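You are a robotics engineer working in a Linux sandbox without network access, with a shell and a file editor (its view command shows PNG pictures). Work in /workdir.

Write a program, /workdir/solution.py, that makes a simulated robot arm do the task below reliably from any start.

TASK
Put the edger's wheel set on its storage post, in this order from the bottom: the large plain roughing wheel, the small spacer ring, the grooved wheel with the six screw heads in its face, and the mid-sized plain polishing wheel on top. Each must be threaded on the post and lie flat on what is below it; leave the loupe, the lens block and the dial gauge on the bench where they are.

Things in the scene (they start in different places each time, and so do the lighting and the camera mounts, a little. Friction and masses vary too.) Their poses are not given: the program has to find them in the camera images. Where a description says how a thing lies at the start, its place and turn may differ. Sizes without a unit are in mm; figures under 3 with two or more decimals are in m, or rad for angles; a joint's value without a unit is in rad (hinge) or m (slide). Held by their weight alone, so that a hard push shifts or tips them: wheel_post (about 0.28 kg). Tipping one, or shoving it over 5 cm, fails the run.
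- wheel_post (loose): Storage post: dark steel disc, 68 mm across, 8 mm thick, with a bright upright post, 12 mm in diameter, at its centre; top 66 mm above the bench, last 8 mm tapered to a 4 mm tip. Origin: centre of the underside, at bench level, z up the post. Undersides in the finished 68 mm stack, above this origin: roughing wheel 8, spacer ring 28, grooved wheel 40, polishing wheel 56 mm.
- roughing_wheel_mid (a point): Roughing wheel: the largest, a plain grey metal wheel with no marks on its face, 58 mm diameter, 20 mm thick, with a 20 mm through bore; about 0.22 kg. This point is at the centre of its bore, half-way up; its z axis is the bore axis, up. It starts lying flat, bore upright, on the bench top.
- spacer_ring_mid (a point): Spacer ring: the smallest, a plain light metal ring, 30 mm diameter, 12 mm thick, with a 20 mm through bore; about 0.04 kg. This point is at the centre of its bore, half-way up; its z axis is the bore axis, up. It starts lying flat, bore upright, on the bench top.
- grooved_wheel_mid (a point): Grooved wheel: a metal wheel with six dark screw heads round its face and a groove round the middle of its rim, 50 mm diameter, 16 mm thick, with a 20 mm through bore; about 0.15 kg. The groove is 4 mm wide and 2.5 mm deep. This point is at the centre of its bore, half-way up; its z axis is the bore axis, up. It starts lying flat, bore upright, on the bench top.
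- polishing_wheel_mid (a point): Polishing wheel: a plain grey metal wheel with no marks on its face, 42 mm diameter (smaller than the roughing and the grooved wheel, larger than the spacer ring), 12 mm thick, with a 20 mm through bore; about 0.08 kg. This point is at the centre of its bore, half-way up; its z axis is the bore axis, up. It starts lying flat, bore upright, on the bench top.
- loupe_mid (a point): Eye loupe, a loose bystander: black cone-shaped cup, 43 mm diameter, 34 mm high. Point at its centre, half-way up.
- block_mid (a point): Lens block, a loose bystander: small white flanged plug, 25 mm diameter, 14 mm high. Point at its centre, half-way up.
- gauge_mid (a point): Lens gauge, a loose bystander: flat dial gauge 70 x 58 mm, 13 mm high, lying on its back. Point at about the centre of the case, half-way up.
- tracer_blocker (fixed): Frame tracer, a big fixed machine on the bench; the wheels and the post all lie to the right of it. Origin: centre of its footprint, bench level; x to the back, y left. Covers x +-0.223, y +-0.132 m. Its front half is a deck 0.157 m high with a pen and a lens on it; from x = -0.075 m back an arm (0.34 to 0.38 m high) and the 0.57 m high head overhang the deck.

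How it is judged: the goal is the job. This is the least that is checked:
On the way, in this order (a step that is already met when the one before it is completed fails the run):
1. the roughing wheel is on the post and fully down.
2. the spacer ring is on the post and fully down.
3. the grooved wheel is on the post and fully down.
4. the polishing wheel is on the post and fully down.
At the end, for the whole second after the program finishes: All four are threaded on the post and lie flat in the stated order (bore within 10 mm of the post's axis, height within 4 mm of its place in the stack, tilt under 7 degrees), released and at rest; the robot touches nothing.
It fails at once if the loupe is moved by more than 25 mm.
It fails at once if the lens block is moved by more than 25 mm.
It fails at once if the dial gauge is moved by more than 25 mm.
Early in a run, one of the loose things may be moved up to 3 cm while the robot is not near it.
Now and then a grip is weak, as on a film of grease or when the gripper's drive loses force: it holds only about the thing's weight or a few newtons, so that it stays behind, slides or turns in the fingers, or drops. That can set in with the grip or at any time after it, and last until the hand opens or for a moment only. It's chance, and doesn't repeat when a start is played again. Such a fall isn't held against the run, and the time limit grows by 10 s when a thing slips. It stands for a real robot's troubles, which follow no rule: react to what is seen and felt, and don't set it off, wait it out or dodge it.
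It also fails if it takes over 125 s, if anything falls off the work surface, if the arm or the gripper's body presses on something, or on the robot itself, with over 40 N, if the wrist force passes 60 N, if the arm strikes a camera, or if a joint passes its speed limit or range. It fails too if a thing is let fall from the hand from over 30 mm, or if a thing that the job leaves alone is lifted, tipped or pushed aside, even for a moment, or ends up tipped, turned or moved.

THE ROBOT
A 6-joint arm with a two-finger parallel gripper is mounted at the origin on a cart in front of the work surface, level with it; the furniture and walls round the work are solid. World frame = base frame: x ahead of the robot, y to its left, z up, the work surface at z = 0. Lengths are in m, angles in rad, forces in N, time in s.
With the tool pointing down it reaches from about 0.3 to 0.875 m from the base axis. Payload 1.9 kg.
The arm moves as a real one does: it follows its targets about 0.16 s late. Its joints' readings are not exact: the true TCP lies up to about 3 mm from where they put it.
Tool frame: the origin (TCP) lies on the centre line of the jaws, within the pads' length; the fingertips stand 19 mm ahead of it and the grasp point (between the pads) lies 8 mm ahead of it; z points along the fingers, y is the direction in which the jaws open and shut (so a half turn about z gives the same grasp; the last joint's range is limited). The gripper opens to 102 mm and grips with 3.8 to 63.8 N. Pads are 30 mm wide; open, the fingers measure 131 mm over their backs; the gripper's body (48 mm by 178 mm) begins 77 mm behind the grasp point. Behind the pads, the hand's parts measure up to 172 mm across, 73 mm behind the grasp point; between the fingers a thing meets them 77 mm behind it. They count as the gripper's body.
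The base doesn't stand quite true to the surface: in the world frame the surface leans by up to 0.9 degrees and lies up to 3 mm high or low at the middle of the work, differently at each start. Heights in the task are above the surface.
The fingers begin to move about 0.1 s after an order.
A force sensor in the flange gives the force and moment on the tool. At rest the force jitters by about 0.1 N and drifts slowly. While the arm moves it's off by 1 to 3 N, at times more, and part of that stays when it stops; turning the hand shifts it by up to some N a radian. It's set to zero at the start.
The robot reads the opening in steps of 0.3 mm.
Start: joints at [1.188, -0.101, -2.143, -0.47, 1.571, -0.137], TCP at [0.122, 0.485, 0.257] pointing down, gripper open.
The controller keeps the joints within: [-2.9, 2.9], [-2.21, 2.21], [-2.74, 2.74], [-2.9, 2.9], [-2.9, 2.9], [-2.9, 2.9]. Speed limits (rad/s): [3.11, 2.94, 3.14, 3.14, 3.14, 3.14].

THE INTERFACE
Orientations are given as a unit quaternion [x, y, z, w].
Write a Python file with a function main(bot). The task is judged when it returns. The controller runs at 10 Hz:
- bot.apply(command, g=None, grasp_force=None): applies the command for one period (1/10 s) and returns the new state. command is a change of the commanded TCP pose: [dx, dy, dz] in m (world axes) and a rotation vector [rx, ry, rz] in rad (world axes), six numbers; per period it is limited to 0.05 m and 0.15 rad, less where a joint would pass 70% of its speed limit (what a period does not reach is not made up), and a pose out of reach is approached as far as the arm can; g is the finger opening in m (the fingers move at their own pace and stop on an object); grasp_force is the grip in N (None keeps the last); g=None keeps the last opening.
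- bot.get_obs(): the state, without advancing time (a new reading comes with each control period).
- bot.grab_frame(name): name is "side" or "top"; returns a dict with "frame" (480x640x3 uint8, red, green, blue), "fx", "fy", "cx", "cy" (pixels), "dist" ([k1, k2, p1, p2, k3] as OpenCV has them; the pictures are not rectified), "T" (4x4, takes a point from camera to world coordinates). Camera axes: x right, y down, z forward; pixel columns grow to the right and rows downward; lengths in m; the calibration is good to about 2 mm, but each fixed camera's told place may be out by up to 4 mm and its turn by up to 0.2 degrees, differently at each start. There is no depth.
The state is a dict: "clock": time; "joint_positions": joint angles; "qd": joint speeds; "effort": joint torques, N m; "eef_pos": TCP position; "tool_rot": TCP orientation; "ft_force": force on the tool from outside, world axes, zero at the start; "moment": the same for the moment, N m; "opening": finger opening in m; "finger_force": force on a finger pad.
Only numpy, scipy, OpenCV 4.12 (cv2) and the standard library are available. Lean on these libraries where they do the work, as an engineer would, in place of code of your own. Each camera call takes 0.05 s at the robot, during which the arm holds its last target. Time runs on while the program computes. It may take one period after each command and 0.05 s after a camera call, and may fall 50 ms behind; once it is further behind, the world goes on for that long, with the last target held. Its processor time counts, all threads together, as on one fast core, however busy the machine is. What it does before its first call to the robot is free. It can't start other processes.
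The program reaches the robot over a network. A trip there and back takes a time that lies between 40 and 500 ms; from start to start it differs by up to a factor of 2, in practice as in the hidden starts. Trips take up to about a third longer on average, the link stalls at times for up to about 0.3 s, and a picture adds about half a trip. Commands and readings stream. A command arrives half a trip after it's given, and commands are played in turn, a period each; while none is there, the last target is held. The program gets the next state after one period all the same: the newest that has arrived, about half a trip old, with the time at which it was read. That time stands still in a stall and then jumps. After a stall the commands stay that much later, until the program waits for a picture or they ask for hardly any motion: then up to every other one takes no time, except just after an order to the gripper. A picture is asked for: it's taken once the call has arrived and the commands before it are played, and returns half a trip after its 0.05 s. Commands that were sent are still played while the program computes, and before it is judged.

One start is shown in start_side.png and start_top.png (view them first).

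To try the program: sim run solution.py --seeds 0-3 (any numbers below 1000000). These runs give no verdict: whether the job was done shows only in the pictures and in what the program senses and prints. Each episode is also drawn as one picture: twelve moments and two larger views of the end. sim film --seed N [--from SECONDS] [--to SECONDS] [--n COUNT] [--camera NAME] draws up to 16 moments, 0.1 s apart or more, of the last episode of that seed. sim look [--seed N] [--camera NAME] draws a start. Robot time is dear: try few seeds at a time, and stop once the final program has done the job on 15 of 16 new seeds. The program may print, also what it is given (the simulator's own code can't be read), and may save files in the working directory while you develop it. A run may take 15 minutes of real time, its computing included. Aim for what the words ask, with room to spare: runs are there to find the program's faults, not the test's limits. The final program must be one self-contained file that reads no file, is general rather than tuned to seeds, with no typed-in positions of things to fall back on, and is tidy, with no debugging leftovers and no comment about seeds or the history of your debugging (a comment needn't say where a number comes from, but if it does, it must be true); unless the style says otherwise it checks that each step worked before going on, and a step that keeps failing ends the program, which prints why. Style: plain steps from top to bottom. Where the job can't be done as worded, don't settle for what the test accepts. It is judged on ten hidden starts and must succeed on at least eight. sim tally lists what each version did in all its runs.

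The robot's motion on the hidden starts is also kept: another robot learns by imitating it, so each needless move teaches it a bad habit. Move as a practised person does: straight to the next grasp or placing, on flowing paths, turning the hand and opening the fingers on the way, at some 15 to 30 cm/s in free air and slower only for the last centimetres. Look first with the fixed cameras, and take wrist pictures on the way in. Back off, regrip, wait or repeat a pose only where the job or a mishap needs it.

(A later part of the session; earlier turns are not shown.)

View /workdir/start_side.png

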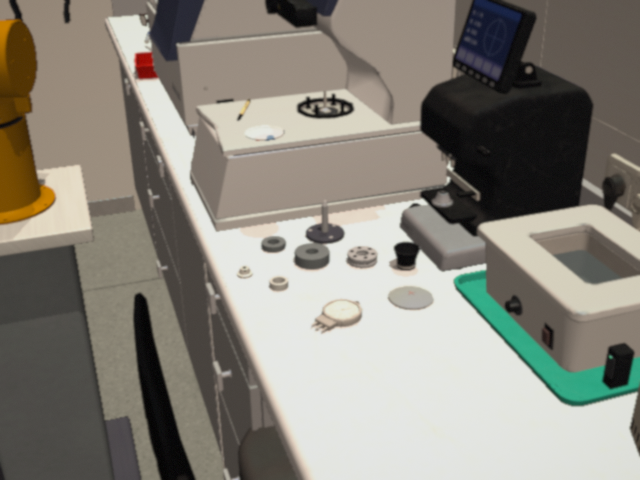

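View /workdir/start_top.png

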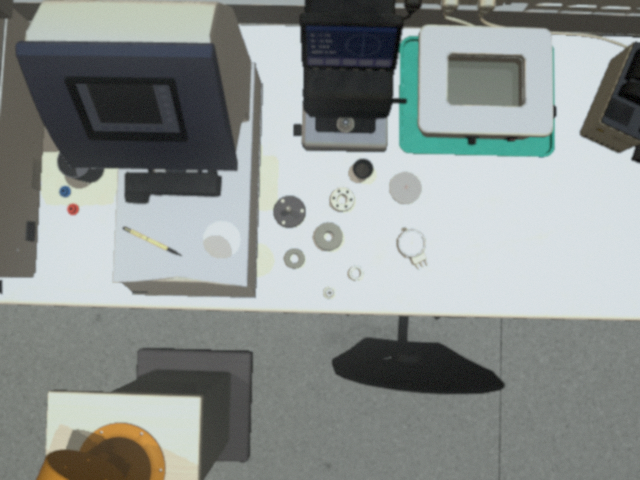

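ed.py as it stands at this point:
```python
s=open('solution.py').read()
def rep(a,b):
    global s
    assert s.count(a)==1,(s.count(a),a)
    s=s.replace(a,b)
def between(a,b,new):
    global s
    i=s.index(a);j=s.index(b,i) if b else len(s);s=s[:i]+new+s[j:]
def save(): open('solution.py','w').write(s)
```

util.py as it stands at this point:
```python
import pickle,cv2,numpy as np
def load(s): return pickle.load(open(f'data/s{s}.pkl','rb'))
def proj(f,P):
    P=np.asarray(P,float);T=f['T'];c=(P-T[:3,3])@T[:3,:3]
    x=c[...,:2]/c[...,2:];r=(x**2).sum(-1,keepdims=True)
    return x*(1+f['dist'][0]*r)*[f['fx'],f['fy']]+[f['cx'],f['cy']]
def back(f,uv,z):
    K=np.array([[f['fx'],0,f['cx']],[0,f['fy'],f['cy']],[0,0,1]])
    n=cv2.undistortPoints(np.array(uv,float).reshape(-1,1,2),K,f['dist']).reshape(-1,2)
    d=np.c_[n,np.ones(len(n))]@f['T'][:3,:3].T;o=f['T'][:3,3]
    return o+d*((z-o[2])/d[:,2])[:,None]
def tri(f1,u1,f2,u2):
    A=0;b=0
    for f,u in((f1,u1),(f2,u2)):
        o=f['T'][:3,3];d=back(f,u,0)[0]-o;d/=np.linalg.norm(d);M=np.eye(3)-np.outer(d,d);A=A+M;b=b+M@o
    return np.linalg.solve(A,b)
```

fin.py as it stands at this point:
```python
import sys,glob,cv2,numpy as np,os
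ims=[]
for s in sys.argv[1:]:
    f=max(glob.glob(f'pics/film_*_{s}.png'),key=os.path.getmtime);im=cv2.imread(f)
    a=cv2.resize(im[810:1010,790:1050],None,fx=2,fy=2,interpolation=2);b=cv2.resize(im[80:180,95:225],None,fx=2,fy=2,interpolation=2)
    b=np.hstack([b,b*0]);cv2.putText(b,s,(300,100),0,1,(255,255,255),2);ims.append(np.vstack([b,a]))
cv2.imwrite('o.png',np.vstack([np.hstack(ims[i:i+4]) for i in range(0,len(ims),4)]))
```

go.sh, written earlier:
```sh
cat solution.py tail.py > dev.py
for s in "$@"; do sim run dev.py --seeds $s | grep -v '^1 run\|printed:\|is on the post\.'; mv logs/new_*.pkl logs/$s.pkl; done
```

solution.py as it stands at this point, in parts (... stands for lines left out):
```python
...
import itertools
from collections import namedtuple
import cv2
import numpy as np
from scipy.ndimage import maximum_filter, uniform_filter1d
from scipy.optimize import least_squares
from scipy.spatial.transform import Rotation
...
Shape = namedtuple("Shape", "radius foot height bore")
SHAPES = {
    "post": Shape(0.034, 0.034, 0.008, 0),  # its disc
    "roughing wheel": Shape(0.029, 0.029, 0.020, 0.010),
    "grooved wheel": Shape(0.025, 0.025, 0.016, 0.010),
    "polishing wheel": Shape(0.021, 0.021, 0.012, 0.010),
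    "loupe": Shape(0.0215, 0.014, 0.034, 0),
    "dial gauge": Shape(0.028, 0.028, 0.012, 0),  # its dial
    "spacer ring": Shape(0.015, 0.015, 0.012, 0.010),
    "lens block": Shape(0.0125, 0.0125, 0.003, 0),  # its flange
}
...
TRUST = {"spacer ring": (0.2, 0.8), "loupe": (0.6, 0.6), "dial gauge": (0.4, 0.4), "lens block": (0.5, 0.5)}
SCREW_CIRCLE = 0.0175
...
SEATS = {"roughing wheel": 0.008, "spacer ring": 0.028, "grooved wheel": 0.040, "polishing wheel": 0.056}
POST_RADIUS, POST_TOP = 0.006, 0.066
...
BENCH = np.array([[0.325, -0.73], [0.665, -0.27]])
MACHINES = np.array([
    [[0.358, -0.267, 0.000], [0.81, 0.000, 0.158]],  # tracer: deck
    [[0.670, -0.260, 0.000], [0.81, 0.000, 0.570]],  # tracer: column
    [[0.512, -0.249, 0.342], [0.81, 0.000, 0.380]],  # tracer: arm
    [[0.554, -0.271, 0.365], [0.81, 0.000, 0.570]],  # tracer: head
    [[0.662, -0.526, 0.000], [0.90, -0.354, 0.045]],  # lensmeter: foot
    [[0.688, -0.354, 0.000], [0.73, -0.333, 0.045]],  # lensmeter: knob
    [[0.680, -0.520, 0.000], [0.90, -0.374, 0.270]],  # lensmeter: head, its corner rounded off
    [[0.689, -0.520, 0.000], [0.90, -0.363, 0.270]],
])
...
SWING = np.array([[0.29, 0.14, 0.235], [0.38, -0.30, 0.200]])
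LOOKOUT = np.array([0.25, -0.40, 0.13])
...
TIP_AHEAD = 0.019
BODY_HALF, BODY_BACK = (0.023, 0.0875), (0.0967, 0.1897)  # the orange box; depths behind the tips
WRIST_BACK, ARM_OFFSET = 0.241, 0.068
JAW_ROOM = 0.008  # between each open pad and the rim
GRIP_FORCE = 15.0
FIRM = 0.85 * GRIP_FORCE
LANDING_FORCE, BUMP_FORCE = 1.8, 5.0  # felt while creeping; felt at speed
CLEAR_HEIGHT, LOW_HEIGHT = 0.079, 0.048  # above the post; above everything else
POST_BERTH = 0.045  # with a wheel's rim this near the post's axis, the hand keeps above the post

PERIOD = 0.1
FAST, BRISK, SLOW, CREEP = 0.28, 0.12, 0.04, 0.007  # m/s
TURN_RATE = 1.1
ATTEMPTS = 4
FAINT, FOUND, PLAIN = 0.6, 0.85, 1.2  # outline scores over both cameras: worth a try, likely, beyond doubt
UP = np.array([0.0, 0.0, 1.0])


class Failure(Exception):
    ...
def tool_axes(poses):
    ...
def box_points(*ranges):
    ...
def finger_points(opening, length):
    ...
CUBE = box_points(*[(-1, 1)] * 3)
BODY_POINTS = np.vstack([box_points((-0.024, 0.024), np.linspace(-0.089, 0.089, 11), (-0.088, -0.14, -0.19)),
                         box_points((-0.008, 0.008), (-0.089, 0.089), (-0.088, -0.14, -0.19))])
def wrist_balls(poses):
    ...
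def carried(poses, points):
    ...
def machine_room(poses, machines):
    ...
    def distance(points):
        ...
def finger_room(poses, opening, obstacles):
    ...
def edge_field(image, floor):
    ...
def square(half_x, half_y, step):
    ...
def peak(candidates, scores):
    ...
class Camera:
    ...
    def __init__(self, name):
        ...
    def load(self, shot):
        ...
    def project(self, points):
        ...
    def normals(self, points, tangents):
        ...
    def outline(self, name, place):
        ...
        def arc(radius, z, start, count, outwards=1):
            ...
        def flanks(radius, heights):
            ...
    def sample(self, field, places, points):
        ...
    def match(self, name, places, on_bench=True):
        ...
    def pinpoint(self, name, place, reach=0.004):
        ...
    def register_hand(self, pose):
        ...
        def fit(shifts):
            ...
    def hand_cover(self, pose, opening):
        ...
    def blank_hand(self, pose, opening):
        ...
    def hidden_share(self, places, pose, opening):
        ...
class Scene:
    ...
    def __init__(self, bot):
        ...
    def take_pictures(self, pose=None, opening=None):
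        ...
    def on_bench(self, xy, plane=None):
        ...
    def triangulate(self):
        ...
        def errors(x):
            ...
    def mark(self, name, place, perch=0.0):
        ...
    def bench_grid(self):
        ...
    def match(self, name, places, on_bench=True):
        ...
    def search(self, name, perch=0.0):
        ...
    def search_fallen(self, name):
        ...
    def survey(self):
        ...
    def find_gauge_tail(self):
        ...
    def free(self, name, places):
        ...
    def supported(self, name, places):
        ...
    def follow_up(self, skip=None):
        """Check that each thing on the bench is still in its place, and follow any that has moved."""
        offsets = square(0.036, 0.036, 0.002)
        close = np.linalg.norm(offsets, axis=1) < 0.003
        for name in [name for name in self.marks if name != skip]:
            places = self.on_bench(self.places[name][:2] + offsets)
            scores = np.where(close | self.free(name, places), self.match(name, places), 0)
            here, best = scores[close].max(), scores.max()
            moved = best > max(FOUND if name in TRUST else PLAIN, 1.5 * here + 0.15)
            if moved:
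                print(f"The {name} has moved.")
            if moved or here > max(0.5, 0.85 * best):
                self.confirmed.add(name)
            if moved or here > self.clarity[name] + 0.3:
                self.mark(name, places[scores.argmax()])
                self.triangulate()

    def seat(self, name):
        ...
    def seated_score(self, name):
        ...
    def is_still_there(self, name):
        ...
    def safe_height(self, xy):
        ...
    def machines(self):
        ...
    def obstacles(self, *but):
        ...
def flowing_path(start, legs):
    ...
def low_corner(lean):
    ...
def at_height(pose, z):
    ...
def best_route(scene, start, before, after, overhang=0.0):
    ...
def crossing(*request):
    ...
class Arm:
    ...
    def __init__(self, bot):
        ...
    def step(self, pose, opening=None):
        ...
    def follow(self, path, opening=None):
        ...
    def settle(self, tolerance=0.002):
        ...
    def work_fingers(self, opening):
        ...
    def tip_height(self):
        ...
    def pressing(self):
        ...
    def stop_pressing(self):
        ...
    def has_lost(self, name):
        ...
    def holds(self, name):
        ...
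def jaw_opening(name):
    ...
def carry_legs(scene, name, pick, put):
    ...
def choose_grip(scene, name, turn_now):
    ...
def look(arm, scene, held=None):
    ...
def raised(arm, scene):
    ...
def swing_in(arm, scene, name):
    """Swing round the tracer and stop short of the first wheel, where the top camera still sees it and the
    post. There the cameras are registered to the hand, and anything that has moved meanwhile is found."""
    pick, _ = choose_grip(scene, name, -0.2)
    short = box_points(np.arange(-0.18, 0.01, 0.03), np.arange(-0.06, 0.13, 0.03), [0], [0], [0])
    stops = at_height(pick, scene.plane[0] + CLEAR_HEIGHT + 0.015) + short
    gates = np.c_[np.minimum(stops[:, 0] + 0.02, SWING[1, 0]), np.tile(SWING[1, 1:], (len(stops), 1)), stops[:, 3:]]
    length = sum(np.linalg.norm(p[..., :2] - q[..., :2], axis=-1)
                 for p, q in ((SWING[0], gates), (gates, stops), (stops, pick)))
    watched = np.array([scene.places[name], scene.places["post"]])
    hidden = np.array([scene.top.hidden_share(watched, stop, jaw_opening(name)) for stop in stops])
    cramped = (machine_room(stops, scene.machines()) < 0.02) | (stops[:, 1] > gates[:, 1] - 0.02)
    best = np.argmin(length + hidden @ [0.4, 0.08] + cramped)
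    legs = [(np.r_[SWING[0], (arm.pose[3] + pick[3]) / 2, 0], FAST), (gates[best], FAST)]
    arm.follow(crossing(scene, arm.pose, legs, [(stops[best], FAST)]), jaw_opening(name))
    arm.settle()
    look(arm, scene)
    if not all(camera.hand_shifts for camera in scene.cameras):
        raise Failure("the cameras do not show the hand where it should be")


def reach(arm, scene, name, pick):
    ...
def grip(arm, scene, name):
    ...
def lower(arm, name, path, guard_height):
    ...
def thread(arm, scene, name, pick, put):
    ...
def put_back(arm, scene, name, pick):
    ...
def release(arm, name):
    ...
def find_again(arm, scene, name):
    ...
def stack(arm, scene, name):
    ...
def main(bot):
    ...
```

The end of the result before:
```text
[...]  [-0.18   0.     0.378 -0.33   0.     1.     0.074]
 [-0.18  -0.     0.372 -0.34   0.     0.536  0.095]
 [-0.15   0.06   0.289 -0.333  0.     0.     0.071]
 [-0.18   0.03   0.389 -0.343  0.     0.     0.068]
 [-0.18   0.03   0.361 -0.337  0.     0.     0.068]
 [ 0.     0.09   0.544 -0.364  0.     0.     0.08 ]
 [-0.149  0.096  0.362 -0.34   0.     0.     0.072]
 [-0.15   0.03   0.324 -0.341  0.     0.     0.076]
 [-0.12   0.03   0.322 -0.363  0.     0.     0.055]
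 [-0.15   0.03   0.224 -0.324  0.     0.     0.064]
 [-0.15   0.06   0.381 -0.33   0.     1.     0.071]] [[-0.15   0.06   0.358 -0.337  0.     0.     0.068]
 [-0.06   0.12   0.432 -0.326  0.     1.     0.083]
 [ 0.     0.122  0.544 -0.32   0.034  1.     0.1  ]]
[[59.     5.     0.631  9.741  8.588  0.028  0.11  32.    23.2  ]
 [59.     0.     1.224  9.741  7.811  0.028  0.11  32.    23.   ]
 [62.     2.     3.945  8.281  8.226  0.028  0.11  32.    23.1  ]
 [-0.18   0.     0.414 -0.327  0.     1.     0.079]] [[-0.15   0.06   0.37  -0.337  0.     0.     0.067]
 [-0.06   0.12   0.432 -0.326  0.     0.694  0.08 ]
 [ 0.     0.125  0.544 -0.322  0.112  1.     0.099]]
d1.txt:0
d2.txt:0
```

```bash
cd /workdir; python3 - <<'E'
from ed import *
rep('''            moved = best > max(FOUND if name in TRUST else PLAIN, 1.5 * here + 0.15)
''','''            side_view_will_do = name in TRUST or name == "post" and name not in self.confirmed
            moved = best > max(FOUND if side_view_will_do else PLAIN, 1.5 * here + 0.15)
''')
save()
from util import *
d=load(0);print('chair',tri(d['top'][0],(343,372),d['side'][0],(146,298)))
E
for s in 2000 2001 2002 2003 2004 2005 2006 2007; do sim film --seed $s --from 0.5 --to 5.0 --n 16 --camera top; done > fl.txt; python3 - <<'E'
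import cv2,numpy as np
rows=[]
for l in open('fl.txt'):
    im=cv2.imread(l.split()[-1]);h,w=im.shape[0]//4,im.shape[1]//4
    rows.append(np.hstack([cv2.resize(im[r*h+int(.3*h):r*h+int(.66*h),c*w+int(.4*w):c*w+int(.66*w)],(130,135)) for r in range(4) for c in range(4)]))
cv2.imwrite('o.png',np.vstack(rows));print(im.shape)
E
```

View /workdir/o.png

```text
chair [ 0.214927   -0.42428331 -0.00301908]
(900, 1200, 3)
```

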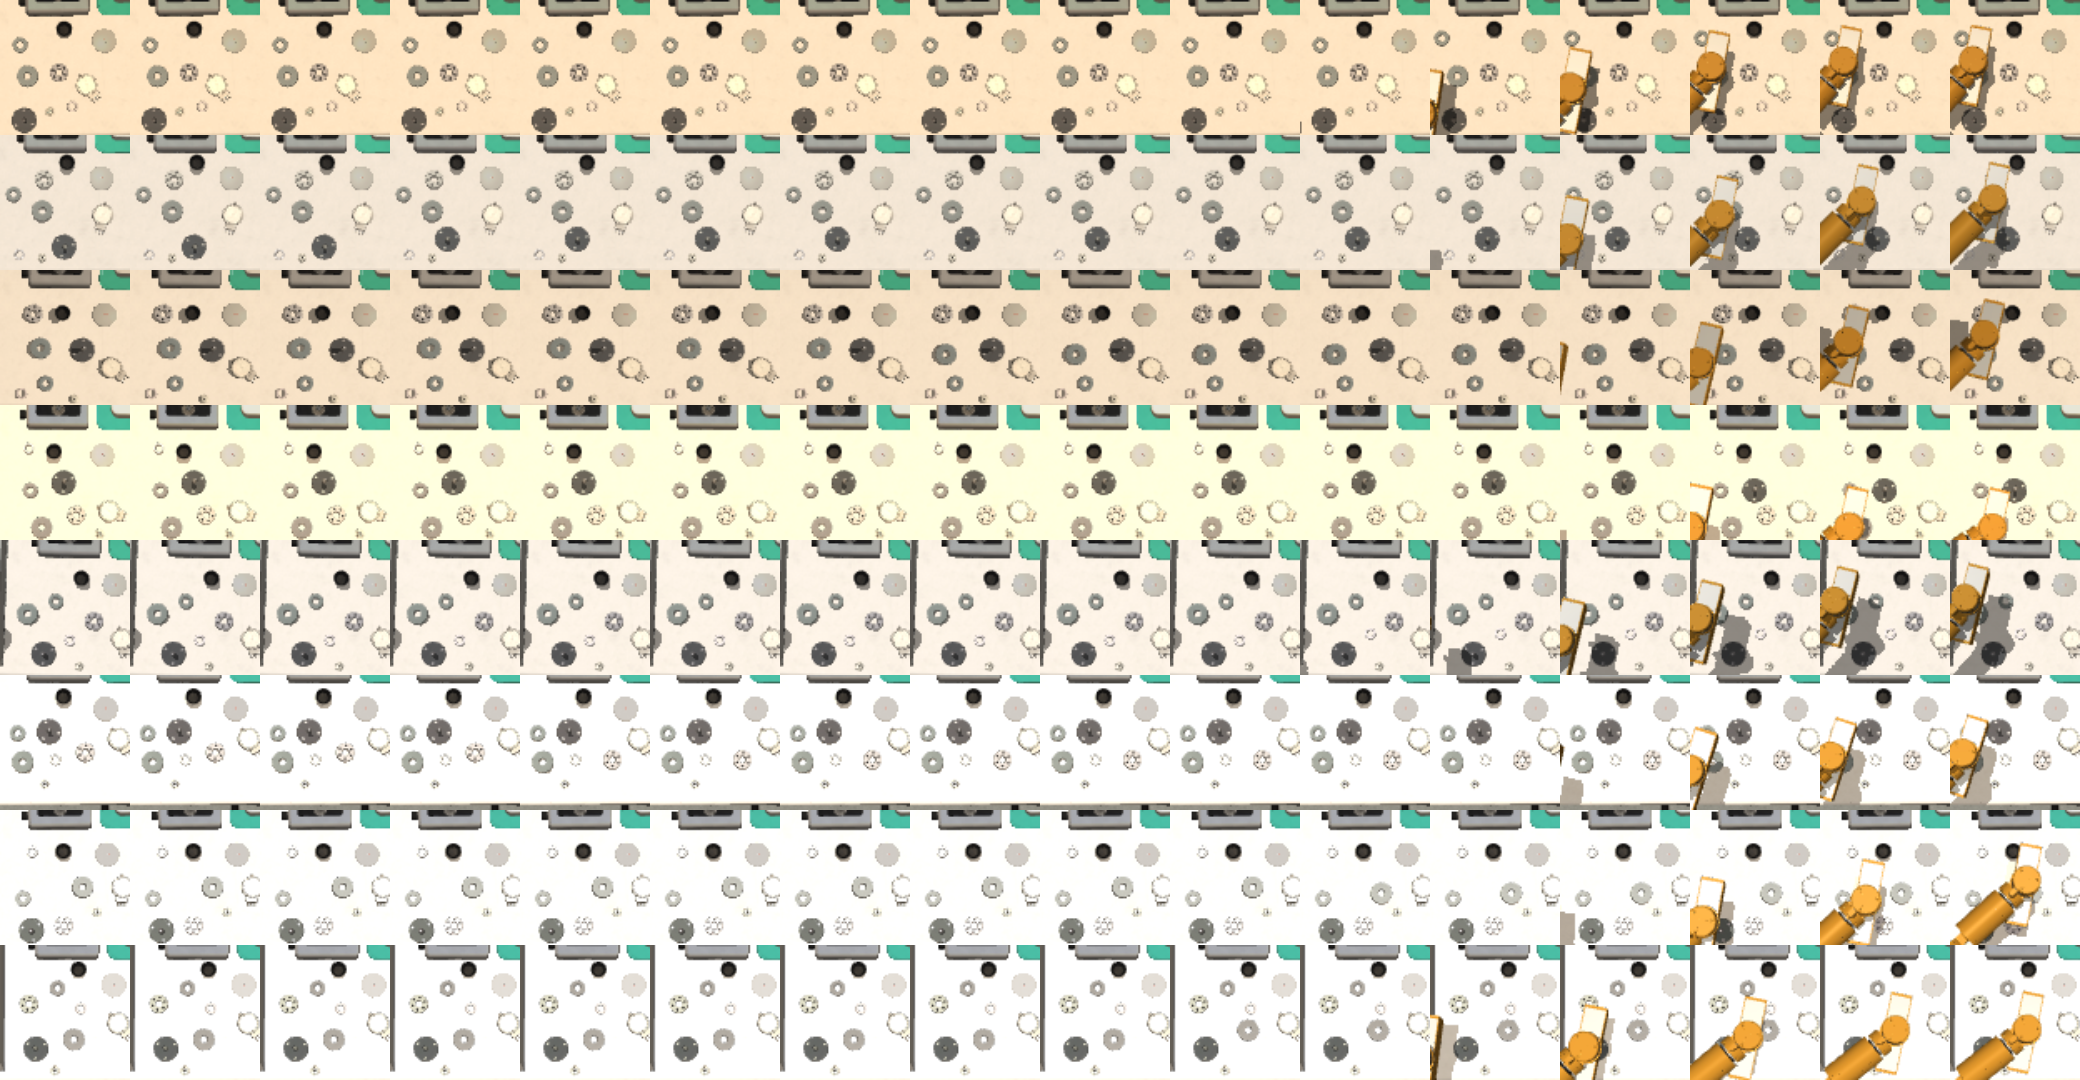

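```bash
cd /workdir; python3 - <<'E'
from ed import *
rep("FAST, BRISK, SLOW, CREEP = 0.28, 0.12, 0.04, 0.007","FAST, STEADY, BRISK, SLOW, CREEP = 0.28, 0.23, 0.12, 0.04, 0.007")
rep("/ 2, 0], FAST), (gates[best], FAST)]","/ 2, 0], STEADY), (gates[best], STEADY)]")
rep("[(stops[best], FAST)]","[(stops[best], STEADY)]")
save()
E
python3 dry.py | head -1; md5sum solution.py; sim run solution.py --seeds 3000-3007 | grep -v "is on the post\.\|printed:\|drawn"; python3 fin.py $(seq 3000 3007)
```

View /workdir/o.png

```text
[[62.     5.     5.172  8.53   7.258  0.028  0.11  32.    23.6  ]
2f731c8af52610d037cf4f71d0e0ffa3  solution.py
seed 3000: ran (30.44 s, 0.36 s of it while the program computed)
  peaks (forces smoothed over 0.04 s; joint_speed as a share of its limit): {'wrist_N': 9.79, 'joint_speed': 0.28}
    The grooved wheel has moved.
    All four wheels are stacked.
seed 3001: ran (31.15 s, 0.38 s of it while the program computed)
  peaks (forces smoothed over 0.04 s; joint_speed as a share of its limit): {'wrist_N': 9.52, 'joint_speed': 0.24}
    The post has moved.
    All four wheels are stacked.
seed 3002: ran (30.81 s, 0.37 s of it while the program computed)
  peaks (forces smoothed over 0.04 s; joint_speed as a share of its limit): {'wrist_N': 10.41, 'joint_speed': 0.28}
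    The polishing wheel has moved.
    All four wheels are stacked.
seed 3003: ran (29.64 s, 0.33 s of it while the program computed)
  peaks (forces smoothed over 0.04 s; joint_speed as a share of its limit): {'wrist_N': 9.89, 'joint_speed': 0.45}
    The polishing wheel has moved.
    All four wheels are stacked.
seed 3004: ran (31.49 s, 0.29 s of it while the program computed)
  peaks (forces smoothed over 0.04 s; joint_speed as a share of its limit): {'wrist_N': 11.87, 'joint_speed': 0.25}
    The polishing wheel has moved.
    All four wheels are stacked.
seed 3005: ran (31.33 s, 0.22 s of it while the program computed)
  peaks (forces smoothed over 0.04 s; joint_speed as a share of its limit): {'wrist_N': 16.85, 'joint_speed': 0.27}
    The polishing wheel has moved.
    All four wheels are stacked.
seed 3006: ran (35.85 s, 1.31 s of it while the program computed)
  peaks (forces smoothed over 0.04 s; joint_speed as a share of its limit): {'wrist_N': 12.71, 'joint_speed': 0.27}
    The polishing wheel has moved.
    The spacer ring was not felt to land; looking for it.
    All four wheels are stacked.
seed 3007: ran (32.73 s, 0.72 s of it while the program computed)
  peaks (forces smoothed over 0.04 s; joint_speed as a share of its limit): {'wrist_N': 9.67, 'joint_speed': 0.26}
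    The polishing wheel has moved.
    The grip on the grooved wheel is weak; gripping again.
    All four wheels are stacked.
8 run
```

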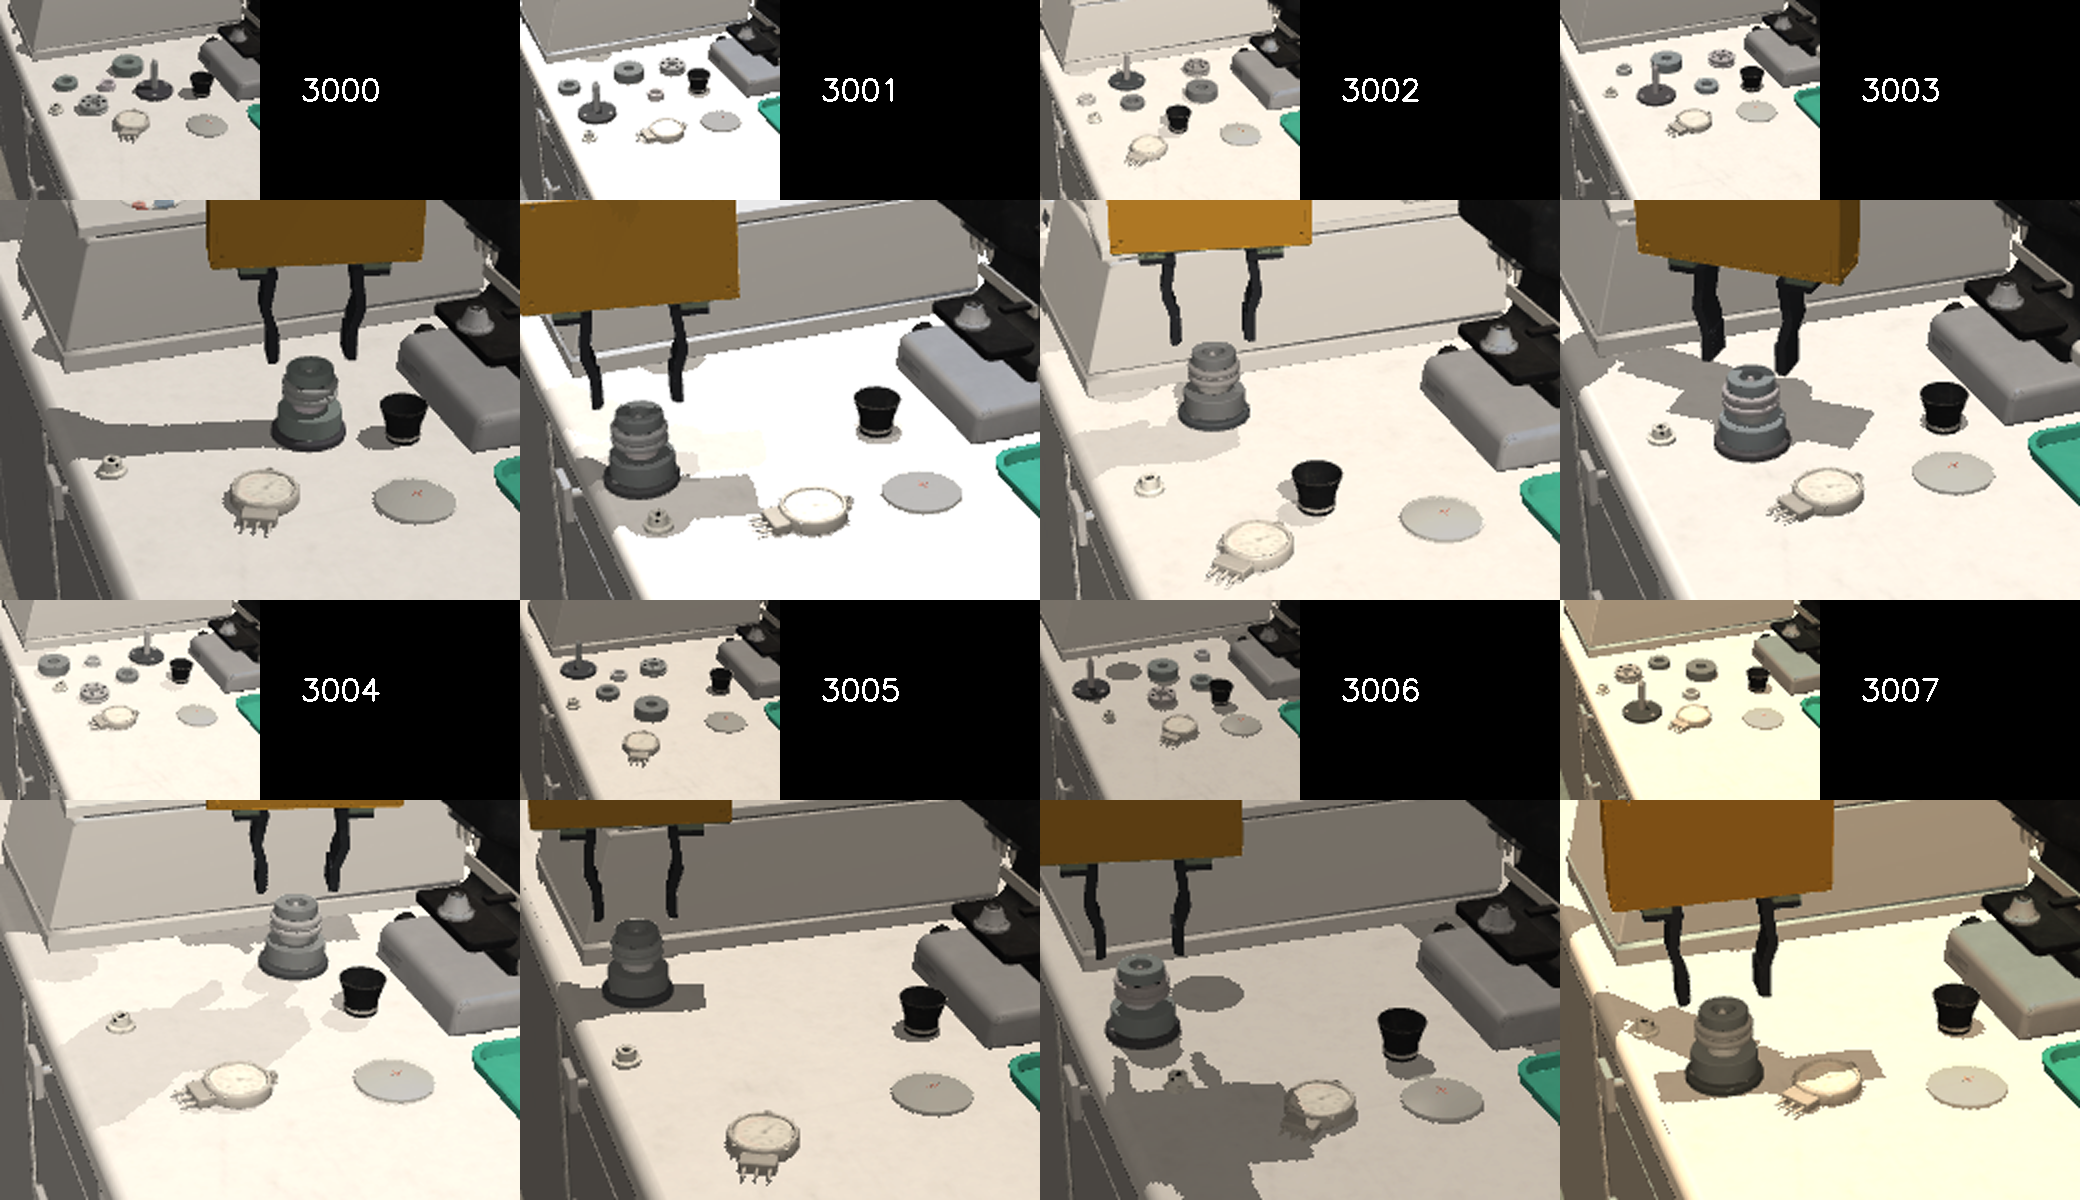

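```bash
cd /workdir; bash go.sh 3006
```

```text
seed 3006: ran (33.21 s, 0.12 s of it while the program computed)
  peaks (forces smoothed over 0.04 s; joint_speed as a share of its limit): {'wrist_N': 11.85, 'joint_speed': 0.27}
    The polishing wheel has moved.
       touched t=11.1 dz=0.6 xy=[ 0.381 -0.383] turn=-12 lean=0 room=57
       touched t=17.8 dz=0.6 xy=[ 0.381 -0.383] turn=6 lean=0 room=12
    The grip on the grooved wheel is weak; gripping again.
       touched t=24.3 dz=-0.2 xy=[ 0.381 -0.383] turn=-12 lean=0 room=58
       touched t=30.2 dz=0.2 xy=[ 0.381 -0.383] turn=-12 lean=0 room=25
    All four wheels are stacked.
seed 3006 drawn, picture: /workdir/pics/film_127_3006.png
```

```bash
cd /workdir; sim run solution.py --seeds 3008-3015 | grep -v "is on the post\.\|printed:\|drawn"; python3 fin.py $(seq 3008 3015); md5sum solution.py; sim tally solution.py; grep -n "seed\|open(\|debug" solution.py; wc -l solution.py
```

View /workdir/o.png

```text
seed 3008: ran (31.97 s, 0.42 s of it while the program computed)
  peaks (forces smoothed over 0.04 s; joint_speed as a share of its limit): {'wrist_N': 10.74, 'joint_speed': 0.32}
    The grooved wheel has moved.
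    The grip on the polishing wheel is weak; gripping again.
    All four wheels are stacked.
seed 3009: ran (32.07 s, 0.94 s of it while the program computed)
  peaks (forces smoothed over 0.04 s; joint_speed as a share of its limit): {'wrist_N': 13.33, 'joint_speed': 0.34}
    The roughing wheel has moved.
    All four wheels are stacked.
seed 3010: ran (29.99 s, 0.47 s of it while the program computed)
  peaks (forces smoothed over 0.04 s; joint_speed as a share of its limit): {'wrist_N': 7.99, 'joint_speed': 0.28}
    The post has moved.
    All four wheels are stacked.
seed 3011: ran (31.22 s, 0.44 s of it while the program computed)
  peaks (forces smoothed over 0.04 s; joint_speed as a share of its limit): {'wrist_N': 10.2, 'joint_speed': 0.28}
    The roughing wheel has moved.
    All four wheels are stacked.
seed 3012: ran (30.19 s, 0.22 s of it while the program computed)
  peaks (forces smoothed over 0.04 s; joint_speed as a share of its limit): {'wrist_N': 9.1, 'joint_speed': 0.24}
    The grooved wheel has moved.
    All four wheels are stacked.
seed 3013: ran (31.34 s, 0.59 s of it while the program computed)
  peaks (forces smoothed over 0.04 s; joint_speed as a share of its limit): {'wrist_N': 9.62, 'joint_speed': 0.28}
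    The spacer ring has moved.
    All four wheels are stacked.
seed 3014: ran (30.75 s, 0.59 s of it while the program computed)
  peaks (forces smoothed over 0.04 s; joint_speed as a share of its limit): {'wrist_N': 11.77, 'joint_speed': 0.26}
    The spacer ring has moved.
    All four wheels are stacked.
seed 3015: ran (30.08 s, 0.28 s of it while the program computed)
  peaks (forces smoothed over 0.04 s; joint_speed as a share of its limit): {'wrist_N': 9.72, 'joint_speed': 0.44}
    The post has moved.
    All four wheels are stacked.
8 run
2f731c8af52610d037cf4f71d0e0ffa3  solution.py
versions 1-4: 83 runs
version 5, dev.py: 1 runs, on seeds 0; peak wrist force 14 N, highest fall 0 mm, largest shift of a thing to be left alone 0 mm
version 6, dev.py: 3 runs, on seeds 2,4,11; peak wrist force 13 N, highest fall 0 mm, largest shift of a thing to be left alone 0 mm
version 7, dev.py: 6 runs, on seeds 5,7,20,23,25,29; peak wrist force 18 N, highest fall 0 mm, largest shift of a thing to be left alone 0 mm
version 8, dev_inj.py: 1 runs, on seeds 3; peak wrist force 14 N, highest fall 36 mm, largest shift of a thing to be left alone 0 mm
version 9, dev.py: 3 runs, on seeds 2,19,21; peak wrist force 9 N, highest fall 0 mm, largest shift of a thing to be left alone 0 mm
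version 10, solution.py: 8 runs, on seeds 1000-1007; peak wrist force 14 N, highest fall 0 mm, largest shift of a thing to be left alone 0 mm
version 11, dev.py: 2 runs, on seeds 1000,1007; peak wrist force 11 N, highest fall 0 mm, largest shift of a thing to be left alone 0 mm
version 12, dev.py: 1 runs, on seeds 1000; peak wrist force 8 N, highest fall 0 mm, largest shift of a thing to be left alone 0 mm
version 13, solution.py: 8 runs, on seeds 2000-2007; peak wrist force 15 N, highest fall 0 mm, largest shift of a thing to be left alone 0 mm
version 14, dev.py: 2 runs, on seeds 2000-2001; peak wrist force 13 N, highest fall 0 mm, largest shift of a thing to be left alone 0 mm
version 15, solution.py as it stands: 16 runs, on seeds 3000-3015; peak wrist force 17 N, highest fall 0 mm, largest shift of a thing to be left alone 0 mm
version 16, dev.py: 1 runs, on seeds 3006; peak wrist force 12 N, highest fall 0 mm, largest shift of a thing to be left alone 0 mm
837 solution.py
```

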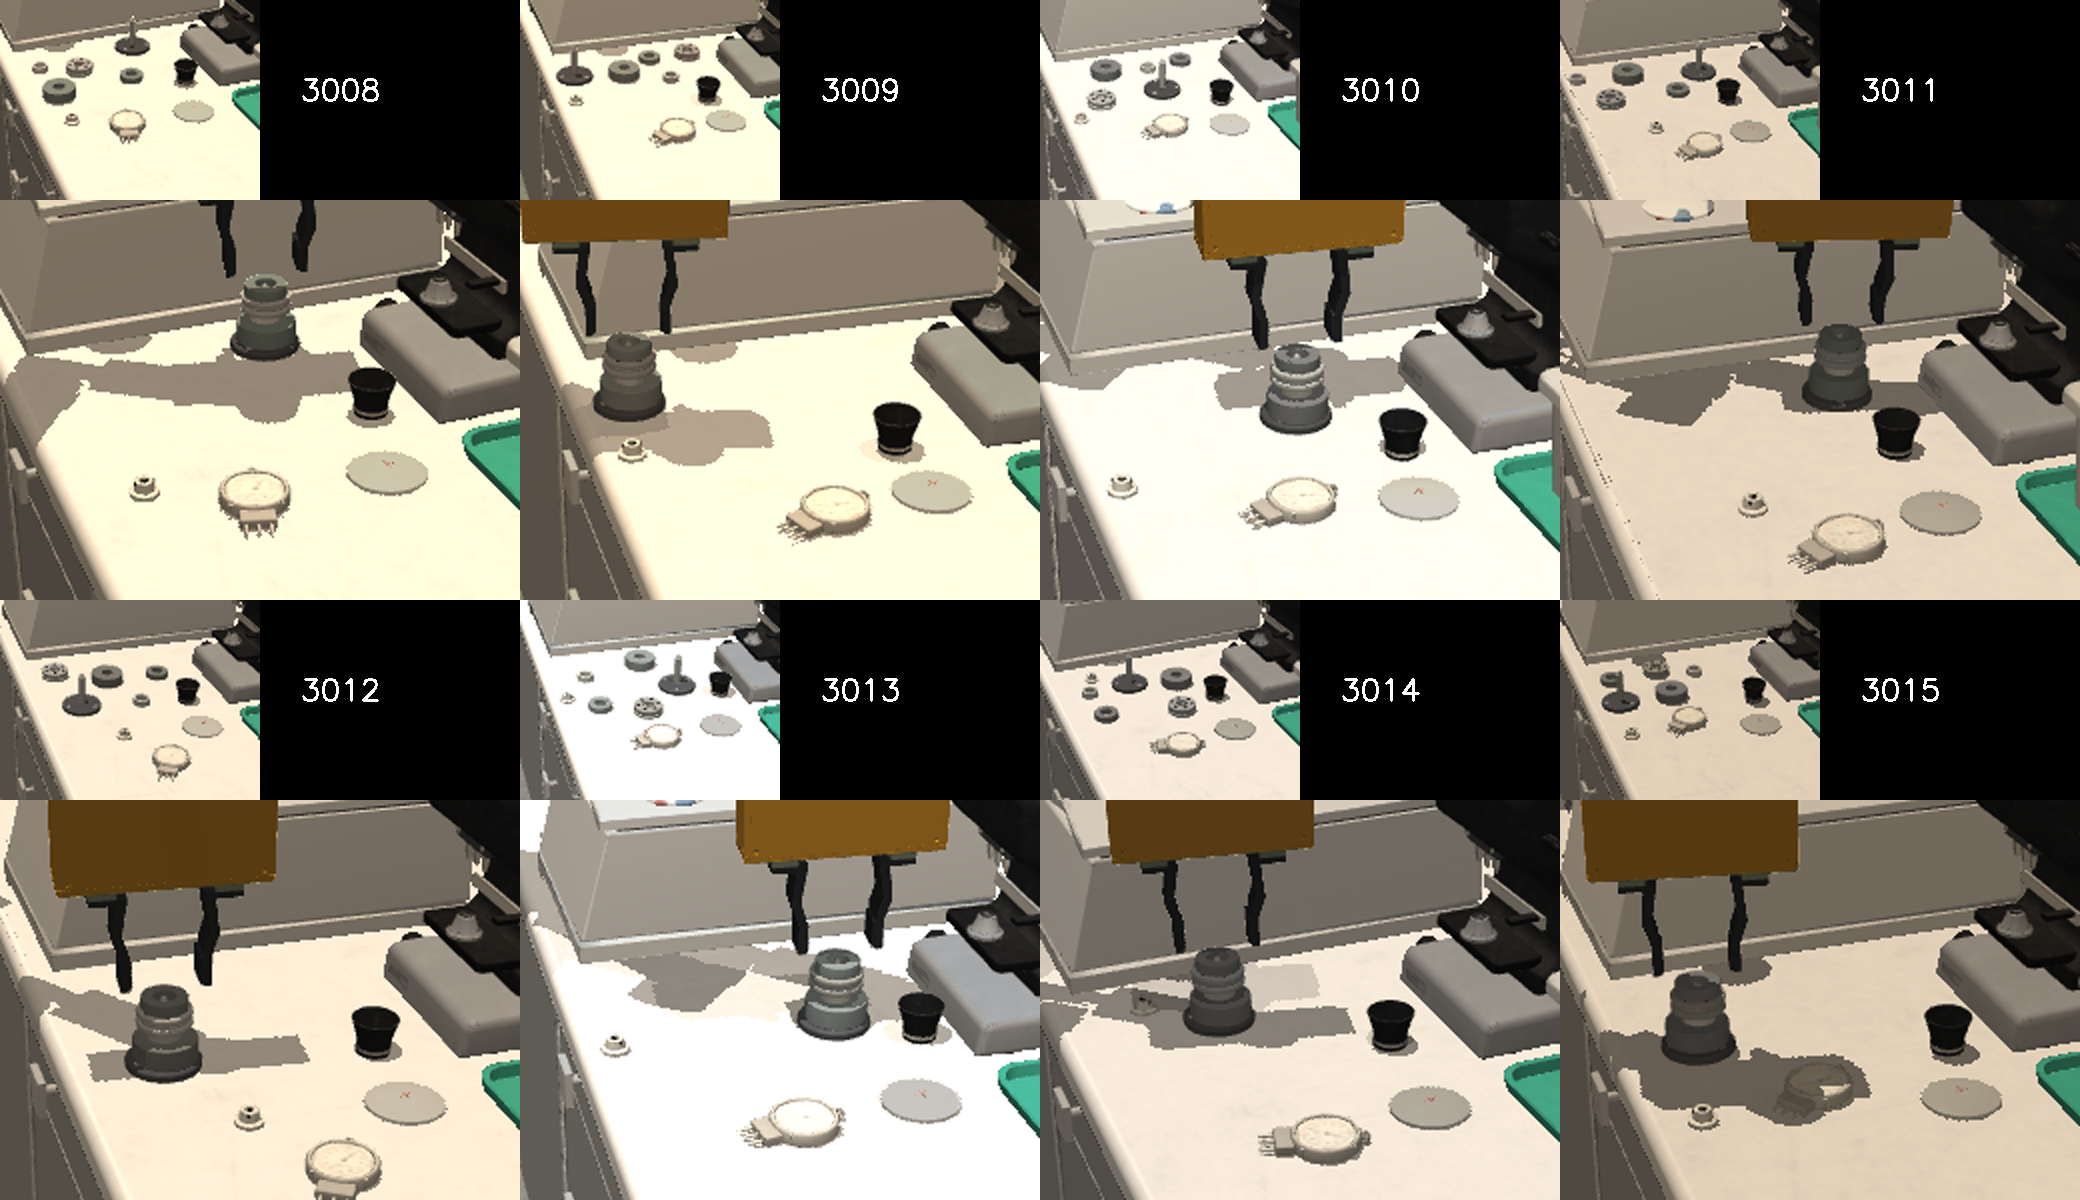

